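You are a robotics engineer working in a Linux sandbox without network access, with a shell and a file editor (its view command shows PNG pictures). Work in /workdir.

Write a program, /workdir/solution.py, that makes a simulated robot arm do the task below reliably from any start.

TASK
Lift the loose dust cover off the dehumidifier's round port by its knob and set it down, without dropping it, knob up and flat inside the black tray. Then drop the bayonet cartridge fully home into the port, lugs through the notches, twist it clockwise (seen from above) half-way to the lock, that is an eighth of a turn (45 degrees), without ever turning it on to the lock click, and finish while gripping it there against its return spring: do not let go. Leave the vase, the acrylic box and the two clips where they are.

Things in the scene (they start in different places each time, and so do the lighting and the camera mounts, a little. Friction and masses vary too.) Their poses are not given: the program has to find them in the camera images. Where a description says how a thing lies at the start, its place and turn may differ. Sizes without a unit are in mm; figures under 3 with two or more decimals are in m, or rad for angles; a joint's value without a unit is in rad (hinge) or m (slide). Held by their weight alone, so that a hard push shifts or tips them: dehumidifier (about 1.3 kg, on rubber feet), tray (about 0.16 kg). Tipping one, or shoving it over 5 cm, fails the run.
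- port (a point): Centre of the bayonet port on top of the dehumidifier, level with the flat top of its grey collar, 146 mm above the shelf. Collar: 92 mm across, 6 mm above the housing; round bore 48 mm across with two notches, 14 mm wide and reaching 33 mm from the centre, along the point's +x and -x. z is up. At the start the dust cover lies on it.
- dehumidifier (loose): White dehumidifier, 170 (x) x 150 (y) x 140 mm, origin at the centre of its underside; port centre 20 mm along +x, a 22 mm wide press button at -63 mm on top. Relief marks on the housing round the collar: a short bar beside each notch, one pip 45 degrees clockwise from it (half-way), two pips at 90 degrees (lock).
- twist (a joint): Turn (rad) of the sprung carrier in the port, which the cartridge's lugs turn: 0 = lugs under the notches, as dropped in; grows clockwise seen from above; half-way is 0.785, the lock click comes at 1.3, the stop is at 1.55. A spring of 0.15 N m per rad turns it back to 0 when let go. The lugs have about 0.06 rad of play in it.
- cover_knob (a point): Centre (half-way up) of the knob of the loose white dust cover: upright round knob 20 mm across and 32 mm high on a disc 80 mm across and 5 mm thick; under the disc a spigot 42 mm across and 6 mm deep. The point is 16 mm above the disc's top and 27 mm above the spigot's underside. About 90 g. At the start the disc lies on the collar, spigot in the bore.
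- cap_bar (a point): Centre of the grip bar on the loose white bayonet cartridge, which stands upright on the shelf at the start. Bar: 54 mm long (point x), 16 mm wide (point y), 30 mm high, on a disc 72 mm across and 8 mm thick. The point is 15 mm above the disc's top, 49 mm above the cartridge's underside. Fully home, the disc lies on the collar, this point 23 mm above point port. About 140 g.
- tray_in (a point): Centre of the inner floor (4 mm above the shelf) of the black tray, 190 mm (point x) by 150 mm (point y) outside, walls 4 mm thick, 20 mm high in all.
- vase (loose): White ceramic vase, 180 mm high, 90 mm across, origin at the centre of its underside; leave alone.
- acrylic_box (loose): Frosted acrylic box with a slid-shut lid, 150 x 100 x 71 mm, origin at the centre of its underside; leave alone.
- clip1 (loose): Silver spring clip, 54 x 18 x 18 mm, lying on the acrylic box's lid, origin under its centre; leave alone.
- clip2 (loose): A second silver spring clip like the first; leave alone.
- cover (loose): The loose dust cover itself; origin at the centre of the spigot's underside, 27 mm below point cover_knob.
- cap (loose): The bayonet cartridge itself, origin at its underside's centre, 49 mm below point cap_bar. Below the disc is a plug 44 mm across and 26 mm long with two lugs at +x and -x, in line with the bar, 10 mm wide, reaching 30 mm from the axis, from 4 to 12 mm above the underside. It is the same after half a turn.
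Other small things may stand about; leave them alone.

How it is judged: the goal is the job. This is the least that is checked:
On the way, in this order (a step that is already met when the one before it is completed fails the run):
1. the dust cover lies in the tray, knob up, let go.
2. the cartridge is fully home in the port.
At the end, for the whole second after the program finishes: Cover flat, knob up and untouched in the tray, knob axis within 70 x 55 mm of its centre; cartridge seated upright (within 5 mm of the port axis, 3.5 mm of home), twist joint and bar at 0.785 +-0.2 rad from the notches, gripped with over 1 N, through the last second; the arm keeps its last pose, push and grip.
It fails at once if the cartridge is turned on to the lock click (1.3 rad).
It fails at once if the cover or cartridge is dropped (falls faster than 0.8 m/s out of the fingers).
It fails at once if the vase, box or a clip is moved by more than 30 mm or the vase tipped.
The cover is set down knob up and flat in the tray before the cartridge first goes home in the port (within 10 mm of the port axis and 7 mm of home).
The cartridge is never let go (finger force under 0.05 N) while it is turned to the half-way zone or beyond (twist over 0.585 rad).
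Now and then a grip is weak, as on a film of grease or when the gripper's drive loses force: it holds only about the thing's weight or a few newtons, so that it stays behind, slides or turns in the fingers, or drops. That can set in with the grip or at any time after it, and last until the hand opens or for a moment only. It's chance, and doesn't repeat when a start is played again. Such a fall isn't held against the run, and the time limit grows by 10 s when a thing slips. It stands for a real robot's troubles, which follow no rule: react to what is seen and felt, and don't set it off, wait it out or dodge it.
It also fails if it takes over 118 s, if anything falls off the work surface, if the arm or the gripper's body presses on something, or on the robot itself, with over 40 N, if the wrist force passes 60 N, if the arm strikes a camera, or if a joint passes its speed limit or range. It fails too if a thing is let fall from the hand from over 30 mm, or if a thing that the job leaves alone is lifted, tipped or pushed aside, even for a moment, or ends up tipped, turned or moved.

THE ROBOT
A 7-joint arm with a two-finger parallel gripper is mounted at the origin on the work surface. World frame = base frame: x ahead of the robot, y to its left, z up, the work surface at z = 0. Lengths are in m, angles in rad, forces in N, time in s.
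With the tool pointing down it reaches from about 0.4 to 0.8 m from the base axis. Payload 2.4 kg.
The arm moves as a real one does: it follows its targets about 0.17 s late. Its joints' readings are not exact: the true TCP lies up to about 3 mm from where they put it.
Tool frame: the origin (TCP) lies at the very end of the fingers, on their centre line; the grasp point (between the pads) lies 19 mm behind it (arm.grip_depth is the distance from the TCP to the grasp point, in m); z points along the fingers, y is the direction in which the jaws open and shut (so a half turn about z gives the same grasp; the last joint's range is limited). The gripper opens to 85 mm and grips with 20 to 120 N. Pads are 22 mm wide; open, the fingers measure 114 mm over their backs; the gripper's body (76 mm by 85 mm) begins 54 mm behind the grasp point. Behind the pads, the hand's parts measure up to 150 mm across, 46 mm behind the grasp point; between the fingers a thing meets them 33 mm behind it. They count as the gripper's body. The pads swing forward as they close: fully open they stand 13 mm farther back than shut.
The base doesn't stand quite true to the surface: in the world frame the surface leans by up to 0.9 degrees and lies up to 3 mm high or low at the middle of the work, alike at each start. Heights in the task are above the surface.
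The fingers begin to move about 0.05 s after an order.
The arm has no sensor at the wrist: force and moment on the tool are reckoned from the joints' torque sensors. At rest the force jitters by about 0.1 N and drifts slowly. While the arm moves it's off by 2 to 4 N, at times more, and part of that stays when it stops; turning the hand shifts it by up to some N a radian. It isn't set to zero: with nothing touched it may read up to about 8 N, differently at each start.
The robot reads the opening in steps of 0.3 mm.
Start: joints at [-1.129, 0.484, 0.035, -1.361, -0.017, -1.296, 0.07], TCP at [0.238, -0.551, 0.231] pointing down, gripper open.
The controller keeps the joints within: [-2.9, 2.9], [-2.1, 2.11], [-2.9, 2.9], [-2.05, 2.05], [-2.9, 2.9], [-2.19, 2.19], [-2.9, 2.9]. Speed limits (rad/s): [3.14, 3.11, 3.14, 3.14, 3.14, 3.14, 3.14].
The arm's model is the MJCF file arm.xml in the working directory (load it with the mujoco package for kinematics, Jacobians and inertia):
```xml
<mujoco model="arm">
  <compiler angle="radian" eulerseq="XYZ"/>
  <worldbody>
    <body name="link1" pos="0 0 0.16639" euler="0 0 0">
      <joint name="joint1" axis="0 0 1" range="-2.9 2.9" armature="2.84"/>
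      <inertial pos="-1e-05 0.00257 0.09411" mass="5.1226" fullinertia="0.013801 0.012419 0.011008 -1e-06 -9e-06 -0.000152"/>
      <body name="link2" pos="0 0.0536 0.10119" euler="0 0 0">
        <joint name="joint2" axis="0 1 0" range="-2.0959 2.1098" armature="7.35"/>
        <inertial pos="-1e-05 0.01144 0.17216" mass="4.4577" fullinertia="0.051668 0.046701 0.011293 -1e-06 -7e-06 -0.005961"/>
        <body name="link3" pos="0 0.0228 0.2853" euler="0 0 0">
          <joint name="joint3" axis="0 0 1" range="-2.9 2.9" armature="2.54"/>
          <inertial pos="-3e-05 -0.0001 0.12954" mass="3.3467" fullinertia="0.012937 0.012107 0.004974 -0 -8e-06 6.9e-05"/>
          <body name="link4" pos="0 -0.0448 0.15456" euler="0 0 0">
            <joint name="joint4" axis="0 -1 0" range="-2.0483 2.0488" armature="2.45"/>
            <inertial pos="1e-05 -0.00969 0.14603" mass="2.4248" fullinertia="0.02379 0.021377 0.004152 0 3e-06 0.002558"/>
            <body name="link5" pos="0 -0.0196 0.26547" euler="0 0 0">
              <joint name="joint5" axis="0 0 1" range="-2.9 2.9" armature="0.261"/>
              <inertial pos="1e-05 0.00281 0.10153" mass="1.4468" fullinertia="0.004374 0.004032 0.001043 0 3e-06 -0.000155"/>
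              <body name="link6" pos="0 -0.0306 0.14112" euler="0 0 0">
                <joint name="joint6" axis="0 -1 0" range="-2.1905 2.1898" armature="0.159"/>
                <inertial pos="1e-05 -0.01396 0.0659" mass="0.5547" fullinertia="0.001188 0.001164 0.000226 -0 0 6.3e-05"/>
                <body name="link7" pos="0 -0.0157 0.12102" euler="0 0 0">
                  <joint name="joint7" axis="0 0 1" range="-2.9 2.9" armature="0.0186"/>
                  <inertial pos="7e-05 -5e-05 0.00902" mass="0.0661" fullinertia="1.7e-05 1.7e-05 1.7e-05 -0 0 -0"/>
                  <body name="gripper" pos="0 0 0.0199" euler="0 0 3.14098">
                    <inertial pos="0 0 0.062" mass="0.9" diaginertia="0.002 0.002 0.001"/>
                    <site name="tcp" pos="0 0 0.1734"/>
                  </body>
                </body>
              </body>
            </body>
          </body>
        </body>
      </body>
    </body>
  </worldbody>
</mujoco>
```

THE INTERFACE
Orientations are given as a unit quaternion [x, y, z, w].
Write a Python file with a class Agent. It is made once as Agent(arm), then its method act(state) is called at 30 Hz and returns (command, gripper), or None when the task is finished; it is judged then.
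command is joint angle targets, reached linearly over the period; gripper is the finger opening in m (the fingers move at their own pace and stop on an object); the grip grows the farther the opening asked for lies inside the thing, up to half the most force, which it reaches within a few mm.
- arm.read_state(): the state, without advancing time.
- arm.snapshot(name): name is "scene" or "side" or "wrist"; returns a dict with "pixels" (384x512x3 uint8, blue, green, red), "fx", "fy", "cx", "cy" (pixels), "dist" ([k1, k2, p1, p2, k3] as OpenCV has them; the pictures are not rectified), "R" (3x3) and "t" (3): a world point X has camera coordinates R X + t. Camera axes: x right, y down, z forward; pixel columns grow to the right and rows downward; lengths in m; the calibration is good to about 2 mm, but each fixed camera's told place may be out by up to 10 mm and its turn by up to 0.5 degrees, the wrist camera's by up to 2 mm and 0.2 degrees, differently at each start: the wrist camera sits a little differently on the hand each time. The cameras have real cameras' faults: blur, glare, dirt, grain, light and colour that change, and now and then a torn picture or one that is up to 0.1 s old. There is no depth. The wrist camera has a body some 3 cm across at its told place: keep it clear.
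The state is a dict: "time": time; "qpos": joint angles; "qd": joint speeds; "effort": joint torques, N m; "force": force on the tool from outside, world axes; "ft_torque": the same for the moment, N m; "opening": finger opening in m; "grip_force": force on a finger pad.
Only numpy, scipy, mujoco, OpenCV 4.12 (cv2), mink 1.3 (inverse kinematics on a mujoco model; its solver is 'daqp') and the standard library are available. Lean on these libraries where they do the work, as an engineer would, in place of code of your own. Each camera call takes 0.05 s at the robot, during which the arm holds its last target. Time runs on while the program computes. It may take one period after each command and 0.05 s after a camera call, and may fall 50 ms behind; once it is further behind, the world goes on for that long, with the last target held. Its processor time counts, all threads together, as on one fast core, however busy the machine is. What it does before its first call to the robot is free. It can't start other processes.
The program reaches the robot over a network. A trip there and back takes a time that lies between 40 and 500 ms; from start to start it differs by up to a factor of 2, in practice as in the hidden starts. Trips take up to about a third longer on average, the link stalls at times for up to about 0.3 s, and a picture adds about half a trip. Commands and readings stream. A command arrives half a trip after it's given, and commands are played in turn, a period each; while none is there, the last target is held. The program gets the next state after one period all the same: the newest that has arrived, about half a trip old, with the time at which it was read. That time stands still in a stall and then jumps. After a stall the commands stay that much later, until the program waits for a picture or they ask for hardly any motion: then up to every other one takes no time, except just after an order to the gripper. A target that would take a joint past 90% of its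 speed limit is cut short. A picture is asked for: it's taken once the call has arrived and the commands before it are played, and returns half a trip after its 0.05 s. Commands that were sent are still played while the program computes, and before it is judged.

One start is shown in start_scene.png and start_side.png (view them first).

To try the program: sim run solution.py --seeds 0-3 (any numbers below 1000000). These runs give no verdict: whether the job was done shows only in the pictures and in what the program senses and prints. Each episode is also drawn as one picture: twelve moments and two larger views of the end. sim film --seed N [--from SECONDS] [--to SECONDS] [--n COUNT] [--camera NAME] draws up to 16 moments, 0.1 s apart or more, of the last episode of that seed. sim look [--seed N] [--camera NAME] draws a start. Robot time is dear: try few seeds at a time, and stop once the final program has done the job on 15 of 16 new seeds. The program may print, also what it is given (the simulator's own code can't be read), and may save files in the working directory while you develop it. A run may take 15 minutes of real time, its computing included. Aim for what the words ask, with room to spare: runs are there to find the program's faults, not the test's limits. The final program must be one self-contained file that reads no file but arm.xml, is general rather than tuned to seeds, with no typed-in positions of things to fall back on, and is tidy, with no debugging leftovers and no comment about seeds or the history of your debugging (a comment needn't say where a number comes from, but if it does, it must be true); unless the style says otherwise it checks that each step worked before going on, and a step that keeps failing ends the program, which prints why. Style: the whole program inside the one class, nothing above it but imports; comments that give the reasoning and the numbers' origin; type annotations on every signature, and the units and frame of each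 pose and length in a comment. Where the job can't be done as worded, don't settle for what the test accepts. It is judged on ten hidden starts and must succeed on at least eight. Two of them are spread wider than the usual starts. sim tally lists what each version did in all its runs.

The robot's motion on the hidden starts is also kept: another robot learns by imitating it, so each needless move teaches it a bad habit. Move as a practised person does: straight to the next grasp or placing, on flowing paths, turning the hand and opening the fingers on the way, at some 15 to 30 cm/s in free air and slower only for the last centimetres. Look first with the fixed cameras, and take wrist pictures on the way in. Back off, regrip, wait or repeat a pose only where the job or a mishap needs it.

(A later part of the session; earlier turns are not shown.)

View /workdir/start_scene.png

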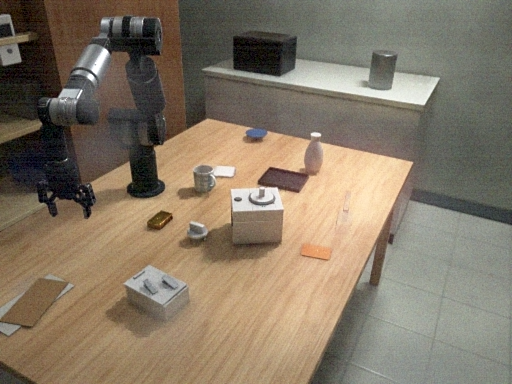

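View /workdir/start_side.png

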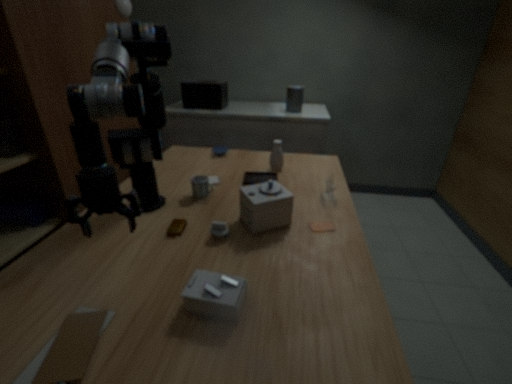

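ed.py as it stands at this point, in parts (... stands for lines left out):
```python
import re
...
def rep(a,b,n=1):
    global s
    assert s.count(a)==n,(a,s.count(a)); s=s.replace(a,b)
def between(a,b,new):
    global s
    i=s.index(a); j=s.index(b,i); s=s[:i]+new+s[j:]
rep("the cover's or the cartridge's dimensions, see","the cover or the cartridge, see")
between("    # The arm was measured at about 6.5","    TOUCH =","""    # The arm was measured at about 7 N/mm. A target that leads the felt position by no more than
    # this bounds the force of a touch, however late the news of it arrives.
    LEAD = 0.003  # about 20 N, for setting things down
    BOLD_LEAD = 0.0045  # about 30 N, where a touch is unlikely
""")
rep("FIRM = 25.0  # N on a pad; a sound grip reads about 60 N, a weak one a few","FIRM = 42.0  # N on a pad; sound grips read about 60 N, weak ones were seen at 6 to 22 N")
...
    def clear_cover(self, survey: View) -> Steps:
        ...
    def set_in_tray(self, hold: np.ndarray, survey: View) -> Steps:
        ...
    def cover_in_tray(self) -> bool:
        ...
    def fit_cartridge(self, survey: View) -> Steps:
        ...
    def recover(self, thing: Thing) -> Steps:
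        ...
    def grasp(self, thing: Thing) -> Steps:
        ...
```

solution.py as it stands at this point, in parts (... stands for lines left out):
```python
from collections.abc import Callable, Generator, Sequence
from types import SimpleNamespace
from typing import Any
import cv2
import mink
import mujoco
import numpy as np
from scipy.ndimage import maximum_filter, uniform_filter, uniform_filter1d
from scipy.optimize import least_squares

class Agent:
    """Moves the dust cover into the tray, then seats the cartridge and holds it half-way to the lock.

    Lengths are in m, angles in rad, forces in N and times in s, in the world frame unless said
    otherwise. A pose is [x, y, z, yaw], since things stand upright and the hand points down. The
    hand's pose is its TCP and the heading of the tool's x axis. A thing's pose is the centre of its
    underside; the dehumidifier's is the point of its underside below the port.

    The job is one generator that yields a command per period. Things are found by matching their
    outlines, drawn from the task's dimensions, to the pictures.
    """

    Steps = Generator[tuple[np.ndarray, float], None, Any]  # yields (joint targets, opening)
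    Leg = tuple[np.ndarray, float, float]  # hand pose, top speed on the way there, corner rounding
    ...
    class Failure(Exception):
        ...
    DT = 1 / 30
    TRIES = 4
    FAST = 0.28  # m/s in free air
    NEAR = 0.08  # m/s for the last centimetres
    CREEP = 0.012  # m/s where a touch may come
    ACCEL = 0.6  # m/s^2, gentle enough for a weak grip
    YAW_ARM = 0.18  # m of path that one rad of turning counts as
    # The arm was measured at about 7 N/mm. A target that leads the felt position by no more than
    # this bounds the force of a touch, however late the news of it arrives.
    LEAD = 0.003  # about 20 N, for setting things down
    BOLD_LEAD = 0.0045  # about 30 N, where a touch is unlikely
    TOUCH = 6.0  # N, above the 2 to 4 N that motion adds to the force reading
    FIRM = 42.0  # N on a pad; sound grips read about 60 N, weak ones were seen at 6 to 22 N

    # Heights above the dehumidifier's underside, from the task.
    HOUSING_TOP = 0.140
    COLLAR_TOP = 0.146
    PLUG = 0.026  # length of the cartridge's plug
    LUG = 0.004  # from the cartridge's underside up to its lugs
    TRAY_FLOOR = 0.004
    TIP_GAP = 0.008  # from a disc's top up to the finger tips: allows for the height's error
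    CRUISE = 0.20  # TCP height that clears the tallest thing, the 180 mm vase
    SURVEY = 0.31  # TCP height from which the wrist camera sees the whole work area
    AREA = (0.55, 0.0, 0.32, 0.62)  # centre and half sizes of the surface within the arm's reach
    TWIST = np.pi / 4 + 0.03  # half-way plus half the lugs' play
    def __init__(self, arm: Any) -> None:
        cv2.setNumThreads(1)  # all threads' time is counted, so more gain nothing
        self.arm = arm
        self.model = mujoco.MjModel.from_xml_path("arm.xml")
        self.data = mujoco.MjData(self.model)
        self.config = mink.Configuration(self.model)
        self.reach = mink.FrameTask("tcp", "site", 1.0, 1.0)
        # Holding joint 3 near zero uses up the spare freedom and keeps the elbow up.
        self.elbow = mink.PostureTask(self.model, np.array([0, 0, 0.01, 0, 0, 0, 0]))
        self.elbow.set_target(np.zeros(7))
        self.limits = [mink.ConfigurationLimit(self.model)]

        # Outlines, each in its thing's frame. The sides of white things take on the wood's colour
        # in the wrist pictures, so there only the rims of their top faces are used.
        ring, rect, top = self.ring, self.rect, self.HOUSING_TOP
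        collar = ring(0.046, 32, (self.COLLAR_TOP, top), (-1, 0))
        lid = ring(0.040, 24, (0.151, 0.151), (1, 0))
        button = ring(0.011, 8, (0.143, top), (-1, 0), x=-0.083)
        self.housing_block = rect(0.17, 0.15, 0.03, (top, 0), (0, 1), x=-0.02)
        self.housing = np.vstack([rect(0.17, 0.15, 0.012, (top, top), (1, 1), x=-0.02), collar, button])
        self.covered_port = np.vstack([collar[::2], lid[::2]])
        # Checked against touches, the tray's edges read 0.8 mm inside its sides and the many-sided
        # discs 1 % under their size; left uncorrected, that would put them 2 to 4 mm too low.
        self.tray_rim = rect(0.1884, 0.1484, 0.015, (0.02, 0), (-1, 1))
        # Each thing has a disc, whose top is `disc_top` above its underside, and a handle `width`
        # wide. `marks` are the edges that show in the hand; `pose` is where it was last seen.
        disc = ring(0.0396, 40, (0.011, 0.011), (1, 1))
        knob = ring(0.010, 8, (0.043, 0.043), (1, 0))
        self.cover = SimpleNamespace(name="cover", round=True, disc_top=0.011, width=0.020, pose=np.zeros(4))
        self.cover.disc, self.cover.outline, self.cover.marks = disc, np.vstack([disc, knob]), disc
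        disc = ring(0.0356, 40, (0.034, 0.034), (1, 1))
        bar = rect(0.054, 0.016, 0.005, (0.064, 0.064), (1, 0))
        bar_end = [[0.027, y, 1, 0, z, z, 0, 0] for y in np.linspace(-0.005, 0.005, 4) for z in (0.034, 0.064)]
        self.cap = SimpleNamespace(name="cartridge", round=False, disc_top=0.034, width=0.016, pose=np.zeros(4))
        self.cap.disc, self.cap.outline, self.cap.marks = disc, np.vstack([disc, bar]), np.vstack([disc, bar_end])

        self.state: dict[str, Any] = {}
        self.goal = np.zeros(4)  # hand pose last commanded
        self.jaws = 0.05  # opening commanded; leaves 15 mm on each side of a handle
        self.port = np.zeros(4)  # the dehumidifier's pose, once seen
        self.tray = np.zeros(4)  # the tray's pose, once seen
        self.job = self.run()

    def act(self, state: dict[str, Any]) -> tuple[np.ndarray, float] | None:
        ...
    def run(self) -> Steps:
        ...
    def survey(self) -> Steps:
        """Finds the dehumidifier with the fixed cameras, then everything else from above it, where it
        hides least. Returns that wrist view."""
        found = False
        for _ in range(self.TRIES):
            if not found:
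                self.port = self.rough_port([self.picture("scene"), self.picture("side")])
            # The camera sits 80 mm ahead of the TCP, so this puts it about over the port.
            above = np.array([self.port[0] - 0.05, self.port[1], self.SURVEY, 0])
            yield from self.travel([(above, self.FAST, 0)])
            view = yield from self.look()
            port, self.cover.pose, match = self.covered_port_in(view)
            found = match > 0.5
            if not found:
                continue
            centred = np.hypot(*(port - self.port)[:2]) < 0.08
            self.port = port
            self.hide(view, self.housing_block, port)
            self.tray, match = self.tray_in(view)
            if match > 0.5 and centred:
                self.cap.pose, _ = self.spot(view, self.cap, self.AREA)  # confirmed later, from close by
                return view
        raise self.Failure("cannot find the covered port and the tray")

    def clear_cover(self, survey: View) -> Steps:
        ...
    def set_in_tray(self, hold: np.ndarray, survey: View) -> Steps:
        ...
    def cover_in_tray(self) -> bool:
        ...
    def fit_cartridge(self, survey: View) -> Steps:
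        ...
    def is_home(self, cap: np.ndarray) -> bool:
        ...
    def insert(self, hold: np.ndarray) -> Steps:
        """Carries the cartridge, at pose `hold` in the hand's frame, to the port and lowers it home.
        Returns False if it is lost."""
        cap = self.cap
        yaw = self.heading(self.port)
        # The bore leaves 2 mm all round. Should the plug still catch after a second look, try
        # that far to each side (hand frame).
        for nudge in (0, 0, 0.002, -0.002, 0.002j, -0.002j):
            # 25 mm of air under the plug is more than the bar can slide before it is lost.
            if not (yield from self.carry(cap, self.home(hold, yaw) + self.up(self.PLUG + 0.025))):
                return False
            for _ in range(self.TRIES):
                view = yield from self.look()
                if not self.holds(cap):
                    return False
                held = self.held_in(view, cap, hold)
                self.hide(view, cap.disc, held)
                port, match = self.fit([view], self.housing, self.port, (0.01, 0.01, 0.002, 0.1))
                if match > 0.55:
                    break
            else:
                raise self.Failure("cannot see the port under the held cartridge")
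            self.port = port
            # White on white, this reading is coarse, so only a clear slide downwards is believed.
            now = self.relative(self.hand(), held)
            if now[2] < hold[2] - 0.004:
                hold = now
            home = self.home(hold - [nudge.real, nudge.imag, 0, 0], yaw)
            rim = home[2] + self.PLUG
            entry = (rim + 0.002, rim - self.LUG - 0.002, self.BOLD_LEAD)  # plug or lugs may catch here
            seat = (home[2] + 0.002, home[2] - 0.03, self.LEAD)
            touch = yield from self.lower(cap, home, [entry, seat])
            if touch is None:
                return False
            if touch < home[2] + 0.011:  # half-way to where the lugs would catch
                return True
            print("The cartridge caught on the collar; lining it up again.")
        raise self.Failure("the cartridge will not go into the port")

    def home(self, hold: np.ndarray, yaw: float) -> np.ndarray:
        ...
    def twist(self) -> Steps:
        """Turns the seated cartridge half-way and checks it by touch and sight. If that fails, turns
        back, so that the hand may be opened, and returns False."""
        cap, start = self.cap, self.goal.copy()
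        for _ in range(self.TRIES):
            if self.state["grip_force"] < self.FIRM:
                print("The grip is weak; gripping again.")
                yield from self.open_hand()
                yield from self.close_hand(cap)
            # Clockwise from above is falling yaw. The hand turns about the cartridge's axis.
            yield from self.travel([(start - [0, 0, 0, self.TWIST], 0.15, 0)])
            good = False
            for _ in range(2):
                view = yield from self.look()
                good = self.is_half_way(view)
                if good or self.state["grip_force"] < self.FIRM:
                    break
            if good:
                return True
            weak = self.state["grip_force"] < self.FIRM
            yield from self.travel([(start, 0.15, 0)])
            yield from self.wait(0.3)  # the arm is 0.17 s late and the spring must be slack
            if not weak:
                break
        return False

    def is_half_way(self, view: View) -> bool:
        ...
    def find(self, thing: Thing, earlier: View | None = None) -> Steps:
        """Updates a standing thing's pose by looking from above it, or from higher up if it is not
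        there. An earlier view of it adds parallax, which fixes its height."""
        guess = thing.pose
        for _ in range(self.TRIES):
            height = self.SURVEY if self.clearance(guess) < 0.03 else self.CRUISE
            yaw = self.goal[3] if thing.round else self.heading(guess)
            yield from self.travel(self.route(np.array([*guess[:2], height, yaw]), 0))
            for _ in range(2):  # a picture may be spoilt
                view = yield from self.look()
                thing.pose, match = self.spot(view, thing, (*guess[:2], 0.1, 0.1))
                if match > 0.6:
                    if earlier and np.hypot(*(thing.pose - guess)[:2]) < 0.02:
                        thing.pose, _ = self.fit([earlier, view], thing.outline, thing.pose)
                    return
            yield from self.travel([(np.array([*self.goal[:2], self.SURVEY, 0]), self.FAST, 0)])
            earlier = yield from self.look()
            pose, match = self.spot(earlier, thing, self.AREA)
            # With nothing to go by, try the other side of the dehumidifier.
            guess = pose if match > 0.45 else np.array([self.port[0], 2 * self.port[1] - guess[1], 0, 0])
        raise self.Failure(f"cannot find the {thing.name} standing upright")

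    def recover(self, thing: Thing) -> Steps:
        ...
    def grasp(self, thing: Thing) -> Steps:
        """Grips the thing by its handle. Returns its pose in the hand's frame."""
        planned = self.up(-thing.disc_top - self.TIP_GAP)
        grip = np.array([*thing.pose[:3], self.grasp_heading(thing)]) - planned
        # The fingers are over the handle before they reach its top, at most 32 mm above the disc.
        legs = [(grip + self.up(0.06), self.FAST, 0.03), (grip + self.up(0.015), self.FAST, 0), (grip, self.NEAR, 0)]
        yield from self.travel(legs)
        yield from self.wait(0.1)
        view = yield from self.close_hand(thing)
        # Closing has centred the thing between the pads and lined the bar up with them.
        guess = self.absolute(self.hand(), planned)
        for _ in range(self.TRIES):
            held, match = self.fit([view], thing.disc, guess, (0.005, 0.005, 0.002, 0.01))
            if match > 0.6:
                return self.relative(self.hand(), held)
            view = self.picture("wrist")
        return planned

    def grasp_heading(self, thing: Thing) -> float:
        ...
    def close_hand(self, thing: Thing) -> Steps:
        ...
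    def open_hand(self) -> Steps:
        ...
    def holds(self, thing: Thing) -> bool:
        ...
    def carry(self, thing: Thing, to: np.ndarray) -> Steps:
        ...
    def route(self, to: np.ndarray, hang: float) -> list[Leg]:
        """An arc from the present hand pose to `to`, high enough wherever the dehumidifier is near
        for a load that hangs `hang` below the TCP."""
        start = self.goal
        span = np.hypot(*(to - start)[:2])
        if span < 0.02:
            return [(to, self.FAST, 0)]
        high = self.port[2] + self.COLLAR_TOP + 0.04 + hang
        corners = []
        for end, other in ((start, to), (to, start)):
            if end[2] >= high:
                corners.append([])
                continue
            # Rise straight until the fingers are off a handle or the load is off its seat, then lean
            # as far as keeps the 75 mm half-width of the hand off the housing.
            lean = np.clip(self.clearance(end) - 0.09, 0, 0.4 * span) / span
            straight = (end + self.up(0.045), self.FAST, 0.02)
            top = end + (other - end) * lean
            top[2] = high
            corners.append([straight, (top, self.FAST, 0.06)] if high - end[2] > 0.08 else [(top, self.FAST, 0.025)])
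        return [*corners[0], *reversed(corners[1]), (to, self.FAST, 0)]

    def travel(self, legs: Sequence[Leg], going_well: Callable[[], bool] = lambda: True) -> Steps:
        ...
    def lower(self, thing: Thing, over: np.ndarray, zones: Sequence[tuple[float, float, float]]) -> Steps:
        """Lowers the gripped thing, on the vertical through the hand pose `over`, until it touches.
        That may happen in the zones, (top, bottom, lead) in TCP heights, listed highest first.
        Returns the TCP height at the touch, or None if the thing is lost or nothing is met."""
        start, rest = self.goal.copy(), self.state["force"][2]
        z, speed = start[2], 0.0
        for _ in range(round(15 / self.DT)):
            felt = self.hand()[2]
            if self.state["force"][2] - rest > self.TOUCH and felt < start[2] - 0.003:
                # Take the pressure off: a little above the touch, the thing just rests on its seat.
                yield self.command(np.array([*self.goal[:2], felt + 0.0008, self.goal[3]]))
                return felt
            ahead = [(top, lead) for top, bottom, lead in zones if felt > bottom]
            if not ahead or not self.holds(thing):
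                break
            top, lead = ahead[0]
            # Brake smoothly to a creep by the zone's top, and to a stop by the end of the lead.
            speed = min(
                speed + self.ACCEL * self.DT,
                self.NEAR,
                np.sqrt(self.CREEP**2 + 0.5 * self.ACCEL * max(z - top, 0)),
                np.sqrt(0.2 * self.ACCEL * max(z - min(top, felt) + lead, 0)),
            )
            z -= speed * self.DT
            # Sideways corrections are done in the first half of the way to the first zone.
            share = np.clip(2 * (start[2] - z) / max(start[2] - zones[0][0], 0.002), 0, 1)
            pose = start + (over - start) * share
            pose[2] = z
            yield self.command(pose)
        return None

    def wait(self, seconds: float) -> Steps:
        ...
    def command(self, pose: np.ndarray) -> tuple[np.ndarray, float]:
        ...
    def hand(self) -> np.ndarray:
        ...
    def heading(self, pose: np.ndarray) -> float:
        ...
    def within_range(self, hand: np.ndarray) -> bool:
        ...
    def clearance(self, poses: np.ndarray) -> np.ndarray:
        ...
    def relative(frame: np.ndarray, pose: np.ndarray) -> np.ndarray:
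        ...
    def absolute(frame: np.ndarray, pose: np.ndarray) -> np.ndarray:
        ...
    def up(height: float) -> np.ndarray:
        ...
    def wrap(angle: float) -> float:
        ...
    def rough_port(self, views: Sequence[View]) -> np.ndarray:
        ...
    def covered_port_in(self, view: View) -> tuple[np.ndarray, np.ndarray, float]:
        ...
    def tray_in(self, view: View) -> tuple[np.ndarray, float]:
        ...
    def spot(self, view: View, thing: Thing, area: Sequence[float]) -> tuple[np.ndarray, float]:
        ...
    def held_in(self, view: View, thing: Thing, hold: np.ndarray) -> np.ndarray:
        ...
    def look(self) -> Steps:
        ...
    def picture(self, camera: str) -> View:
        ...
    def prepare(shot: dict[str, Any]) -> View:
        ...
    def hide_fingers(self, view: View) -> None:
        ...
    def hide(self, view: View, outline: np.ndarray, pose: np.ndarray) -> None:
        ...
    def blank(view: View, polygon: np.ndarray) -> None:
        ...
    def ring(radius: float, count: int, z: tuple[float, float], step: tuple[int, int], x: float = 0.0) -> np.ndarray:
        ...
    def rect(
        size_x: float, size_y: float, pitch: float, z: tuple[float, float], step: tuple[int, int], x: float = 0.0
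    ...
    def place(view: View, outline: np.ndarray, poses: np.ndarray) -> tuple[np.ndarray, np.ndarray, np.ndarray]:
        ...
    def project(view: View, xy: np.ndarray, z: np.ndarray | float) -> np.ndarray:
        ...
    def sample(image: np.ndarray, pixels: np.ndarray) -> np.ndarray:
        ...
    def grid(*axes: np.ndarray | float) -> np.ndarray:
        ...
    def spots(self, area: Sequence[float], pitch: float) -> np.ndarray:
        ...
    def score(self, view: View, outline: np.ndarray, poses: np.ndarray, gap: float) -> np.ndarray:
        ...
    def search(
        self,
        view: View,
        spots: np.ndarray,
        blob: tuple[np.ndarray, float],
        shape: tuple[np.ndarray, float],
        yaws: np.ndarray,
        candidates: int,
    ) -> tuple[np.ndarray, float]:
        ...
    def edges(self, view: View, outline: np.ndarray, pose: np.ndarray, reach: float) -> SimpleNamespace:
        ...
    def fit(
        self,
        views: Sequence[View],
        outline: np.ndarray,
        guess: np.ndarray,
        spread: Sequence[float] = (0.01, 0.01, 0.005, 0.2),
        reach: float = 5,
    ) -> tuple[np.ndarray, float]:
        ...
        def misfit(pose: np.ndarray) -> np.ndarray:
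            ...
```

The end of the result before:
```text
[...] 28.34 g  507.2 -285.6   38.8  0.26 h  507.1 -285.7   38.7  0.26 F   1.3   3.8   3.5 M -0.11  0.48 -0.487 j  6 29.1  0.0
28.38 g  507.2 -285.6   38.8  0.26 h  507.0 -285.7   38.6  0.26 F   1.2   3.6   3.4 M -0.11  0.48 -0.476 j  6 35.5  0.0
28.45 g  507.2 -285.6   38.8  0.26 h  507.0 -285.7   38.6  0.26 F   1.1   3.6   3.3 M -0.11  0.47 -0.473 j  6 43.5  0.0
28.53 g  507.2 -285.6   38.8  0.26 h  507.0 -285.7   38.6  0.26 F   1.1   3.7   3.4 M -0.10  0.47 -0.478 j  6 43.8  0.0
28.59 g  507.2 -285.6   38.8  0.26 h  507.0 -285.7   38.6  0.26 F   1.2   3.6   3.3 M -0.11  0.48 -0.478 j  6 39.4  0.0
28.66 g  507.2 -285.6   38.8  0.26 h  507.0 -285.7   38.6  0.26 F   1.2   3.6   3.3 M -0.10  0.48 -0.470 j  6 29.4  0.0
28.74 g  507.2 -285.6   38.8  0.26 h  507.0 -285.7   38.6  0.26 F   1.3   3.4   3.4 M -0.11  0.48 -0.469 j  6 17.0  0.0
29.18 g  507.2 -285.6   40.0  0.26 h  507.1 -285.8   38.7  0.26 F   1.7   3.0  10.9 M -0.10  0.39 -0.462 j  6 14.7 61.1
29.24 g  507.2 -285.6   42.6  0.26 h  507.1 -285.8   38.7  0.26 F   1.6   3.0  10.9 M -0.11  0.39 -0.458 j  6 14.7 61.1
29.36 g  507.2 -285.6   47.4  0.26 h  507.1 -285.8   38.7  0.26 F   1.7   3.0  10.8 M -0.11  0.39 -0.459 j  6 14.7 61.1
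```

```bash
cd /workdir; cat > ed5.py <<'E'
exec(open('ed.py').read().split('rep("the cover')[0])
rep("    TRIES = 4\n","    TRIES = 5  # per step; weak grips can come several in a row\n")
rep("weak ones were seen at 6 to 22 N","weak ones 5 to 25 N")
rep("""underside; the dehumidifier's is the point of its underside below the port.
""","""underside; the dehumidifier's is the point of its underside below the port. A pose's own frame
    (the hand's too) has x along its heading and z up.
""")
rep("read 0.8 mm inside","read about 1 mm inside"); rep("rect(0.1884, 0.1484,","rect(0.188, 0.148,")
rep("would put them 2 to 4 mm too low","would put them some mm too low")
rep("""        found = False
        for _ in range(self.TRIES):""","""        found = False
        for attempt in range(self.TRIES):""")
rep("""                self.cap.pose, _ = self.spot(view, self.cap, self.AREA)  # confirmed later, from close by
                return view
""","""                # The cartridge gets a close look later, so a poor match is worth only one more picture.
                self.cap.pose, match = self.spot(view, self.cap, self.AREA)
                if match > 0.5 or attempt:
                    return view
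""")
rep("if touch < home[2] + 0.011:  # half-way to where the lugs would catch","if touch < home[2] + 0.008:  # the lugs would catch 22 mm up, the plug 26 mm")
rep("The hand turns about the cartridge's axis.","The grip is centred, so the hand turns on the spot.")
rep("height = self.SURVEY if self.clearance(guess) < 0.03 else self.CRUISE","""# Over the housing, 0.28 keeps a thing on its top clear of the fingers in the picture.
            height = 0.28 if self.clearance(guess) < 0.03 else self.CRUISE""")
rep("""        legs = [(grip + self.up(0.06), self.FAST, 0.03), (grip + self.up(0.015), self.FAST, 0), (grip, self.NEAR, 0)]
        yield from self.travel(legs)
""","""        above = grip + self.up(0.06)
        descent = [(above, self.FAST, 0.03), (grip + self.up(0.015), self.FAST, 0), (grip, self.NEAR, 0)]
        yield from self.travel(self.route(above, 0)[:-1] + descent)
""")
rep("""        span = np.hypot(*(to - start)[:2])
        if span < 0.02:""","""        span = np.hypot(*(to - start)[:2]) + 1e-6
        if span < 0.03 and abs(to[3] - start[3]) < 0.5:""")
rep("""            if self.state["force"][2] - rest > self.TOUCH and felt < start[2] - 0.003:
""","""            ahead = [(top, lead) for top, bottom, lead in zones if felt > bottom]
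            if not ahead or not self.holds(thing):
                break
            top, lead = ahead[0]
            # Well above a zone the arm is faster, its force reading rougher and a touch less likely.
            if self.state["force"][2] - rest > self.TOUCH * (2 if felt > top + 0.006 else 1):
""")
rep("""                return felt
            ahead = [(top, lead) for top, bottom, lead in zones if felt > bottom]
            if not ahead or not self.holds(thing):
                break
            top, lead = ahead[0]
""","""                return felt
""")
open('solution.py','w').write(s)
E
python ed5.py; sed -n 1,475p solution.py; awk 'length>120' solution.py
```

```text
from collections.abc import Callable, Generator, Sequence
from types import SimpleNamespace
from typing import Any

import cv2
import mink
import mujoco
import numpy as np
from scipy.ndimage import maximum_filter, uniform_filter, uniform_filter1d
from scipy.optimize import least_squares


class Agent:
    """Moves the dust cover into the tray, then seats the cartridge and holds it half-way to the lock.

    Lengths are in m, angles in rad, forces in N and times in s, in the world frame unless said
    otherwise. A pose is [x, y, z, yaw], since things stand upright and the hand points down. The
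    hand's pose is its TCP and the heading of the tool's x axis. A thing's pose is the centre of its
    underside; the dehumidifier's is the point of its underside below the port. A pose's own frame
    (the hand's too) has x along its heading and z up.

    The job is one generator that yields a command per period. Things are found by matching their
    outlines, drawn from the task's dimensions, to the pictures.
    """

    Steps = Generator[tuple[np.ndarray, float], None, Any]  # yields (joint targets, opening)
    Leg = tuple[np.ndarray, float, float]  # hand pose, top speed on the way there, corner rounding
    View = SimpleNamespace  # a picture and its camera, see prepare()
    Thing = SimpleNamespace  # the cover or the cartridge, see __init__()

    class Failure(Exception):
        """A step kept failing."""

    DT = 1 / 30
    TRIES = 5  # per step; weak grips can come several in a row

    FAST = 0.28  # m/s in free air
    NEAR = 0.08  # m/s for the last centimetres
    CREEP = 0.012  # m/s where a touch may come
    ACCEL = 0.6  # m/s^2, gentle enough for a weak grip
    YAW_ARM = 0.18  # m of path that one rad of turning counts as
    # The arm was measured at about 7 N/mm. A target that leads the felt position by no more than
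    # this bounds the force of a touch, however late the news of it arrives.
    LEAD = 0.003  # about 20 N, for setting things down
    BOLD_LEAD = 0.0045  # about 30 N, where a touch is unlikely
    TOUCH = 6.0  # N, above the 2 to 4 N that motion adds to the force reading
    FIRM = 42.0  # N on a pad; sound grips read about 60 N, weak ones 5 to 25 N

    # Heights above the dehumidifier's underside, from the task.
    HOUSING_TOP = 0.140
    COLLAR_TOP = 0.146
    PLUG = 0.026  # length of the cartridge's plug
    LUG = 0.004  # from the cartridge's underside up to its lugs
    TRAY_FLOOR = 0.004
    TIP_GAP = 0.008  # from a disc's top up to the finger tips: allows for the height's error
    CRUISE = 0.20  # TCP height that clears the tallest thing, the 180 mm vase
    SURVEY = 0.31  # TCP height from which the wrist camera sees the whole work area
    AREA = (0.55, 0.0, 0.32, 0.62)  # centre and half sizes of the surface within the arm's reach
    TWIST = np.pi / 4 + 0.03  # half-way plus half the lugs' play

    def __init__(self, arm: Any) -> None:
        cv2.setNumThreads(1)  # all threads' time is counted, so more gain nothing
        self.arm = arm
        self.model = mujoco.MjModel.from_xml_path("arm.xml")
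        self.data = mujoco.MjData(self.model)
        self.config = mink.Configuration(self.model)
        self.reach = mink.FrameTask("tcp", "site", 1.0, 1.0)
        # Holding joint 3 near zero uses up the spare freedom and keeps the elbow up.
        self.elbow = mink.PostureTask(self.model, np.array([0, 0, 0.01, 0, 0, 0, 0]))
        self.elbow.set_target(np.zeros(7))
        self.limits = [mink.ConfigurationLimit(self.model)]

        # Outlines, each in its thing's frame. The sides of white things take on the wood's colour
        # in the wrist pictures, so there only the rims of their top faces are used.
        ring, rect, top = self.ring, self.rect, self.HOUSING_TOP
        collar = ring(0.046, 32, (self.COLLAR_TOP, top), (-1, 0))
        lid = ring(0.040, 24, (0.151, 0.151), (1, 0))
        button = ring(0.011, 8, (0.143, top), (-1, 0), x=-0.083)
        self.housing_block = rect(0.17, 0.15, 0.03, (top, 0), (0, 1), x=-0.02)
        self.housing = np.vstack([rect(0.17, 0.15, 0.012, (top, top), (1, 1), x=-0.02), collar, button])
        self.covered_port = np.vstack([collar[::2], lid[::2]])
        # Checked against touches, the tray's edges read about 1 mm inside its sides and the many-sided
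        # discs 1 % under their size; left uncorrected, that would put them some mm too low.
        self.tray_rim = rect(0.188, 0.148, 0.015, (0.02, 0), (-1, 1))
        # Each thing has a disc, whose top is `disc_top` above its underside, and a handle `width`
        # wide. `marks` are the edges that show in the hand; `pose` is where it was last seen.
        disc = ring(0.0396, 40, (0.011, 0.011), (1, 1))
        knob = ring(0.010, 8, (0.043, 0.043), (1, 0))
        self.cover = SimpleNamespace(name="cover", round=True, disc_top=0.011, width=0.020, pose=np.zeros(4))
        self.cover.disc, self.cover.outline, self.cover.marks = disc, np.vstack([disc, knob]), disc
        disc = ring(0.0356, 40, (0.034, 0.034), (1, 1))
        bar = rect(0.054, 0.016, 0.005, (0.064, 0.064), (1, 0))
        bar_end = [[0.027, y, 1, 0, z, z, 0, 0] for y in np.linspace(-0.005, 0.005, 4) for z in (0.034, 0.064)]
        self.cap = SimpleNamespace(name="cartridge", round=False, disc_top=0.034, width=0.016, pose=np.zeros(4))
        self.cap.disc, self.cap.outline, self.cap.marks = disc, np.vstack([disc, bar]), np.vstack([disc, bar_end])

        self.state: dict[str, Any] = {}
        self.goal = np.zeros(4)  # hand pose last commanded
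        self.jaws = 0.05  # opening commanded; leaves 15 mm on each side of a handle
        self.port = np.zeros(4)  # the dehumidifier's pose, once seen
        self.tray = np.zeros(4)  # the tray's pose, once seen
        self.job = self.run()

    def act(self, state: dict[str, Any]) -> tuple[np.ndarray, float] | None:
        self.state = state
        try:
            return next(self.job, None)
        except self.Failure as why:
            print(f"Giving up: {why}.")
            return None

    # ---------------------------------------------------------------- the job

    def run(self) -> Steps:
        self.config.update(self.state["qpos"])
        self.goal = self.hand()
        survey = yield from self.survey()
        yield from self.clear_cover(survey)
        yield from self.fit_cartridge(survey)
        print("Done: cover in the tray, cartridge held half-way to the lock.")

    def survey(self) -> Steps:
        """Finds the dehumidifier with the fixed cameras, then everything else from above it, where it
        hides least. Returns that wrist view."""
        found = False
        for attempt in range(self.TRIES):
            if not found:
                self.port = self.rough_port([self.picture("scene"), self.picture("side")])
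            # The camera sits 80 mm ahead of the TCP, so this puts it about over the port.
            above = np.array([self.port[0] - 0.05, self.port[1], self.SURVEY, 0])
            yield from self.travel([(above, self.FAST, 0)])
            view = yield from self.look()
            port, self.cover.pose, match = self.covered_port_in(view)
            found = match > 0.5
            if not found:
                continue
            centred = np.hypot(*(port - self.port)[:2]) < 0.08
            self.port = port
            self.hide(view, self.housing_block, port)
            self.tray, match = self.tray_in(view)
            if match > 0.5 and centred:
                # The cartridge gets a close look later, so a poor match is worth only one more picture.
                self.cap.pose, match = self.spot(view, self.cap, self.AREA)
                if match > 0.5 or attempt:
                    return view
        raise self.Failure("cannot find the covered port and the tray")

    def clear_cover(self, survey: View) -> Steps:
        """Takes the cover to the tray, picking it up again if it slips."""
        for _ in range(self.TRIES):
            hold = yield from self.grasp(self.cover)
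            if (yield from self.set_in_tray(hold, survey)):
                return
            yield from self.recover(self.cover)
            if self.cover_in_tray():
                return
        raise self.Failure("the cover keeps slipping or will not lie in the tray")

    def set_in_tray(self, hold: np.ndarray, survey: View) -> Steps:
        """Carries the cover, at pose `hold` in the hand's frame, to the tray and lets go of it there.
        Returns whether it is seen lying in the tray."""
        cover = self.cover
        # Lined up with the tray, hand and camera stay within its footprint, clear of its neighbours.
        hover = np.array([*self.tray[:2], self.tray[2] + 0.06, self.heading(self.tray)])
        if not (yield from self.carry(cover, hover)):
            return False
        for _ in range(self.TRIES):
            view = yield from self.look()
            if not self.holds(cover):
                return False
            held, held_match = self.fit([view], cover.disc, self.held_in(view, cover, hold))
            self.hide(view, cover.disc, held)
            tray, match = self.fit([survey, view], self.tray_rim, self.tray)
            if min(match, held_match) > 0.5:
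                break
        else:
            raise self.Failure("cannot see the held cover over the tray")
        self.tray = tray
        # Only the height needs correcting: the tray leaves the cover 31 mm on every side.
        floor = tray[2] + self.TRAY_FLOOR
        down = self.hand()[2] - held[2] + floor
        # In a weak grip the knob slides up until the finger tips meet the disc, hence the long zone.
        if (yield from self.lower(cover, self.goal, [(down + 0.003, down - 0.03, self.LEAD)])) is None:
            return False
        yield from self.open_hand()
        for _ in range(2):
            # Only a flat disc fits this outline.
            cover.pose, match = self.fit([self.picture("wrist")], cover.disc, np.array([*held[:2], floor, 0]))
            if match > 0.5 and self.cover_in_tray():
                return True
        return False

    def cover_in_tray(self) -> bool:
        """Whether the cover was last seen on the tray's floor, which leaves it 51 by 31 mm of room."""
        x, y, z, _ = self.relative(self.tray, self.cover.pose)
        return abs(x) < 0.052 and abs(y) < 0.032 and abs(z - self.TRAY_FLOOR) < 0.008

    def fit_cartridge(self, survey: View) -> Steps:
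        """Fetches the cartridge, seats it and twists it, picking it up again if it slips."""
        yield from self.find(self.cap, survey)
        for _ in range(self.TRIES):
            hold = yield from self.grasp(self.cap)
            seated = self.is_home(self.absolute(self.hand(), hold)) or (yield from self.insert(hold))
            if seated and (yield from self.twist()):
                return
            yield from self.recover(self.cap)
        raise self.Failure("the cartridge keeps slipping or will not stay turned")

    def is_home(self, cap: np.ndarray) -> bool:
        """Whether the cartridge's pose is down in the port; stuck on its lugs it is 22 mm higher."""
        x, y, z, _ = self.relative(self.port, cap)
        return np.hypot(x, y) < 0.007 and abs(z - (self.COLLAR_TOP - self.PLUG)) < 0.008

    def insert(self, hold: np.ndarray) -> Steps:
        """Carries the cartridge, at pose `hold` in the hand's frame, to the port and lowers it home.
        Returns False if it is lost."""
        cap = self.cap
        yaw = self.heading(self.port)
        # The bore leaves 2 mm all round. Should the plug still catch after a second look, try
        # that far to each side (hand frame).
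        for nudge in (0, 0, 0.002, -0.002, 0.002j, -0.002j):
            # 25 mm of air under the plug is more than the bar can slide before it is lost.
            if not (yield from self.carry(cap, self.home(hold, yaw) + self.up(self.PLUG + 0.025))):
                return False
            for _ in range(self.TRIES):
                view = yield from self.look()
                if not self.holds(cap):
                    return False
                held = self.held_in(view, cap, hold)
                self.hide(view, cap.disc, held)
                port, match = self.fit([view], self.housing, self.port, (0.01, 0.01, 0.002, 0.1))
                if match > 0.55:
                    break
            else:
                raise self.Failure("cannot see the port under the held cartridge")
            self.port = port
            # White on white, this reading is coarse, so only a clear slide downwards is believed.
            now = self.relative(self.hand(), held)
            if now[2] < hold[2] - 0.004:
                hold = now
            home = self.home(hold - [nudge.real, nudge.imag, 0, 0], yaw)
            rim = home[2] + self.PLUG
            entry = (rim + 0.002, rim - self.LUG - 0.002, self.BOLD_LEAD)  # plug or lugs may catch here
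            seat = (home[2] + 0.002, home[2] - 0.03, self.LEAD)
            touch = yield from self.lower(cap, home, [entry, seat])
            if touch is None:
                return False
            if touch < home[2] + 0.008:  # the lugs would catch 22 mm up, the plug 26 mm
                return True
            print("The cartridge caught on the collar; lining it up again.")
        raise self.Failure("the cartridge will not go into the port")

    def home(self, hold: np.ndarray, yaw: float) -> np.ndarray:
        """Hand pose, with about that yaw, that seats a cartridge held at `hold` (hand frame). Port
        and hold are seen by the same camera, so the error in its mounting cancels."""
        yaw += self.wrap(self.port[3] - yaw)
        seat = np.array([*self.port[:2], self.port[2] + self.COLLAR_TOP - self.PLUG, yaw])
        return self.absolute(seat, -hold * [1, 1, 1, 0])

    def twist(self) -> Steps:
        """Turns the seated cartridge half-way and checks it by touch and sight. If that fails, turns
        back, so that the hand may be opened, and returns False."""
        cap, start = self.cap, self.goal.copy()
        for _ in range(self.TRIES):
            if self.state["grip_force"] < self.FIRM:
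                print("The grip is weak; gripping again.")
                yield from self.open_hand()
                yield from self.close_hand(cap)
            # Clockwise from above is falling yaw. The grip is centred, so the hand turns on the spot.
            yield from self.travel([(start - [0, 0, 0, self.TWIST], 0.15, 0)])
            good = False
            for _ in range(2):
                view = yield from self.look()
                good = self.is_half_way(view)
                if good or self.state["grip_force"] < self.FIRM:
                    break
            if good:
                return True
            weak = self.state["grip_force"] < self.FIRM
            yield from self.travel([(start, 0.15, 0)])
            yield from self.wait(0.3)  # the arm is 0.17 s late and the spring must be slack
            if not weak:
                break
        return False

    def is_half_way(self, view: View) -> bool:
        """Whether the cartridge is firmly gripped, home and turned 45 degrees from the notches."""
        hand = self.hand()
        seat = np.array([*self.port[:2], self.port[2] + self.COLLAR_TOP - self.PLUG, hand[3]])
        held, held_match = self.fit([view], self.cap.disc, self.held_in(view, self.cap, self.relative(hand, seat)))
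        self.hide(view, self.cap.disc, held)
        port, match = self.fit([view], self.housing, self.port)
        # Jaws shut to the bar's width mean that the bar lies along the hand.
        square = self.state["grip_force"] > self.FIRM and abs(self.state["opening"] - self.cap.width) < 0.003
        turned = abs(self.wrap(port[3] - hand[3]) - self.TWIST) < 0.1
        return square and turned and self.is_home(held) and min(match, held_match) > 0.35

    # ---------------------------------------------------------------- fetching things

    def find(self, thing: Thing, earlier: View | None = None) -> Steps:
        """Updates a standing thing's pose by looking from above it, or from higher up if it is not
        there. An earlier view of it adds parallax, which fixes its height."""
        guess = thing.pose
        for _ in range(self.TRIES):
            # Over the housing, 0.28 keeps a thing on its top clear of the fingers in the picture.
            height = 0.28 if self.clearance(guess) < 0.03 else self.CRUISE
            yaw = self.goal[3] if thing.round else self.heading(guess)
            yield from self.travel(self.route(np.array([*guess[:2], height, yaw]), 0))
            for _ in range(2):  # a picture may be spoilt
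                view = yield from self.look()
                thing.pose, match = self.spot(view, thing, (*guess[:2], 0.1, 0.1))
                if match > 0.6:
                    if earlier and np.hypot(*(thing.pose - guess)[:2]) < 0.02:
                        thing.pose, _ = self.fit([earlier, view], thing.outline, thing.pose)
                    return
            yield from self.travel([(np.array([*self.goal[:2], self.SURVEY, 0]), self.FAST, 0)])
            earlier = yield from self.look()
            pose, match = self.spot(earlier, thing, self.AREA)
            # With nothing to go by, try the other side of the dehumidifier.
            guess = pose if match > 0.45 else np.array([self.port[0], 2 * self.port[1] - guess[1], 0, 0])
        raise self.Failure(f"cannot find the {thing.name} standing upright")

    def recover(self, thing: Thing) -> Steps:
        """Opens the hand after a mishap and looks for the thing where the hand last had it."""
        print(f"The {thing.name} is not where it should be; looking for it.")
        thing.pose = self.hand()
        yield from self.open_hand()
        yield from self.find(thing)

    def grasp(self, thing: Thing) -> Steps:
        """Grips the thing by its handle. Returns its pose in the hand's frame."""
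        planned = self.up(-thing.disc_top - self.TIP_GAP)
        grip = np.array([*thing.pose[:3], self.grasp_heading(thing)]) - planned
        # The fingers are over the handle before they reach its top, at most 32 mm above the disc.
        above = grip + self.up(0.06)
        descent = [(above, self.FAST, 0.03), (grip + self.up(0.015), self.FAST, 0), (grip, self.NEAR, 0)]
        yield from self.travel(self.route(above, 0)[:-1] + descent)
        yield from self.wait(0.1)
        view = yield from self.close_hand(thing)
        # Closing has centred the thing between the pads and lined the bar up with them.
        guess = self.absolute(self.hand(), planned)
        for _ in range(self.TRIES):
            held, match = self.fit([view], thing.disc, guess, (0.005, 0.005, 0.002, 0.01))
            if match > 0.6:
                return self.relative(self.hand(), held)
            view = self.picture("wrist")
        return planned

    def grasp_heading(self, thing: Thing) -> float:
        """Hand yaw for gripping the thing: the least turn that keeps the hand off the housing."""
        pose = thing.pose
        turns = np.arange(-np.pi, np.pi, np.pi / 12) if thing.round else np.array([-np.pi, 0, np.pi])
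        yaws = (self.goal[3] if thing.round else self.heading(pose)) + turns
        # Hand frame: corners of the gripper's body, the half-open linkage, and the camera if low.
        parts = [(x, y) for x in (-0.04, 0.04) for y in (-0.043, 0.043)] + [(0, -0.068), (0, 0.068)]
        parts += [(0.095, 0)] if thing.round else []
        for yaw in sorted(yaws, key=lambda a: abs(a - self.goal[3])):
            hand = np.array([*pose[:3], yaw])
            room = min(self.clearance(self.absolute(hand, np.array([x, y, 0, 0]))) for x, y in parts)
            if self.within_range(hand) and (room > 0 or pose[2] > 0.1):
                return yaw
        raise self.Failure(f"the {thing.name} stands too close to the dehumidifier to be gripped")

    def close_hand(self, thing: Thing) -> Steps:
        """Closes on the handle, afresh if the grip is weak. Returns a wrist view of the grip."""
        for _ in range(self.TRIES):
            self.jaws = thing.width - 0.01  # far enough inside for the full grip
            yield from self.wait(0.5)  # the fingers were measured to need about 0.4 s
            view = self.picture("wrist")  # its return also brings a state from after the closing
            if self.state["grip_force"] > self.FIRM or not self.holds(thing):
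                return view  # a miss is dealt with like a loss
            print("The grip is weak; gripping again.")
            yield from self.open_hand()
        raise self.Failure(f"cannot get a firm grip on the {thing.name}")

    def open_hand(self) -> Steps:
        self.jaws = 0.044
        yield from self.wait(0.3)

    def holds(self, thing: Thing) -> bool:
        """Whether the handle still keeps the jaws apart; a firm grip reads up to 2 mm under its width."""
        return self.state["opening"] > thing.width - 0.005

    def carry(self, thing: Thing, to: np.ndarray) -> Steps:
        """Takes the gripped thing to that hand pose. Stops and returns False if it is lost."""
        legs = self.route(to, thing.disc_top + self.TIP_GAP)
        return self.holds(thing) and (yield from self.travel(legs, lambda: self.holds(thing)))

    # ---------------------------------------------------------------- motion

    def route(self, to: np.ndarray, hang: float) -> list[Leg]:
        """An arc from the present hand pose to `to`, high enough wherever the dehumidifier is near
        for a load that hangs `hang` below the TCP."""
        start = self.goal
        span = np.hypot(*(to - start)[:2]) + 1e-6
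        if span < 0.03 and abs(to[3] - start[3]) < 0.5:
            return [(to, self.FAST, 0)]
        high = self.port[2] + self.COLLAR_TOP + 0.04 + hang
        corners = []
        for end, other in ((start, to), (to, start)):
            if end[2] >= high:
                corners.append([])
                continue
            # Rise straight until the fingers are off a handle or the load is off its seat, then lean
            # as far as keeps the 75 mm half-width of the hand off the housing.
            lean = np.clip(self.clearance(end) - 0.09, 0, 0.4 * span) / span
            straight = (end + self.up(0.045), self.FAST, 0.02)
            top = end + (other - end) * lean
            top[2] = high
            corners.append([straight, (top, self.FAST, 0.06)] if high - end[2] > 0.08 else [(top, self.FAST, 0.025)])
        return [*corners[0], *reversed(corners[1]), (to, self.FAST, 0)]

    def travel(self, legs: Sequence[Leg], going_well: Callable[[], bool] = lambda: True) -> Steps:
        """Follows the legs in one flowing move. Stops and returns False once it is not going well."""
        scale = np.array([1, 1, 1, self.YAW_ARM])
        corners = [self.goal * scale] + [leg[0] * scale for leg in legs]
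        if len(legs) == 1 and np.linalg.norm(corners[1] - corners[0]) < 1e-4:
            return True
        # Straight lines, joined by parabolas that start up to a leg's rounding before its corner.
        points, limits = [corners[0][None]], [0.0]
        u = np.linspace(0, 1, 41)[1:, None]
        for i, (_, top_speed, rounding) in enumerate(legs, 1):
            here, corner, after = points[-1][-1], corners[i], corners[min(i + 1, len(legs))]
            enter, leave = (
                corner + (p - corner) * min(share, rounding / (np.linalg.norm(p - corner) + 1e-9))
                for p, share in ((here, 0.95), (after, 0.6))
            )
            points.append(here + (enter - here) * u)
            if rounding:
                points.append((1 - u) ** 2 * enter + 2 * u * (1 - u) * corner + u**2 * leave)
            limits += [top_speed] * len(u) * (2 if rounding else 1)
        points, speed = np.vstack(points), np.array(limits)
        # The fastest timing within the limits on speed and on acceleration, in bends and along.
        steps = np.diff(points, axis=0)
        length = np.linalg.norm(steps, axis=1) + 1e-9
        bend = np.linalg.norm(np.diff(steps / length[:, None], axis=0), axis=1) * 2 / (length[1:] + length[:-1])
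        speed[1:-1] = np.minimum(speed[1:-1], np.sqrt(2 * self.ACCEL / (bend + 1e-6)))
        speed[-1] = 0
        for i in range(len(length)):
            speed[i + 1] = min(speed[i + 1], np.sqrt(speed[i] ** 2 + 2 * self.ACCEL * length[i]))
        for i in reversed(range(len(length))):
            speed[i] = min(speed[i], np.sqrt(speed[i + 1] ** 2 + 2 * self.ACCEL * length[i]))
        times = np.r_[0, np.cumsum(2 * length / (speed[1:] + speed[:-1]))]
        ticks = np.arange(0, times[-1] + 2 * self.DT, self.DT)
        path = np.column_stack([np.interp(ticks, times, axis) for axis in points.T])
        for pose in uniform_filter1d(path, 3, axis=0, mode="nearest") / scale:
            yield self.command(pose)
            if not going_well():
                return False
        return True

    def lower(self, thing: Thing, over: np.ndarray, zones: Sequence[tuple[float, float, float]]) -> Steps:
        """Lowers the gripped thing, on the vertical through the hand pose `over`, until it touches.
        That may happen in the zones, (top, bottom, lead) in TCP heights, listed highest first.
        Returns the TCP height at the touch, or None if the thing is lost or nothing is met."""
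        start, rest = self.goal.copy(), self.state["force"][2]
        z, speed = start[2], 0.0
        for _ in range(round(15 / self.DT)):
            felt = self.hand()[2]
            ahead = [(top, lead) for top, bottom, lead in zones if felt > bottom]
            if not ahead or not self.holds(thing):
                break
            top, lead = ahead[0]
            # Well above a zone the arm is faster, its force reading rougher and a touch less likely.
            if self.state["force"][2] - rest > self.TOUCH * (2 if felt > top + 0.006 else 1):
                # Take the pressure off: a little above the touch, the thing just rests on its seat.
                yield self.command(np.array([*self.goal[:2], felt + 0.0008, self.goal[3]]))
                return felt
            # Brake smoothly to a creep by the zone's top, and to a stop by the end of the lead.
            speed = min(
                speed + self.ACCEL * self.DT,
                self.NEAR,
                np.sqrt(self.CREEP**2 + 0.5 * self.ACCEL * max(z - top, 0)),
                np.sqrt(0.2 * self.ACCEL * max(z - min(top, felt) + lead, 0)),
            )
```

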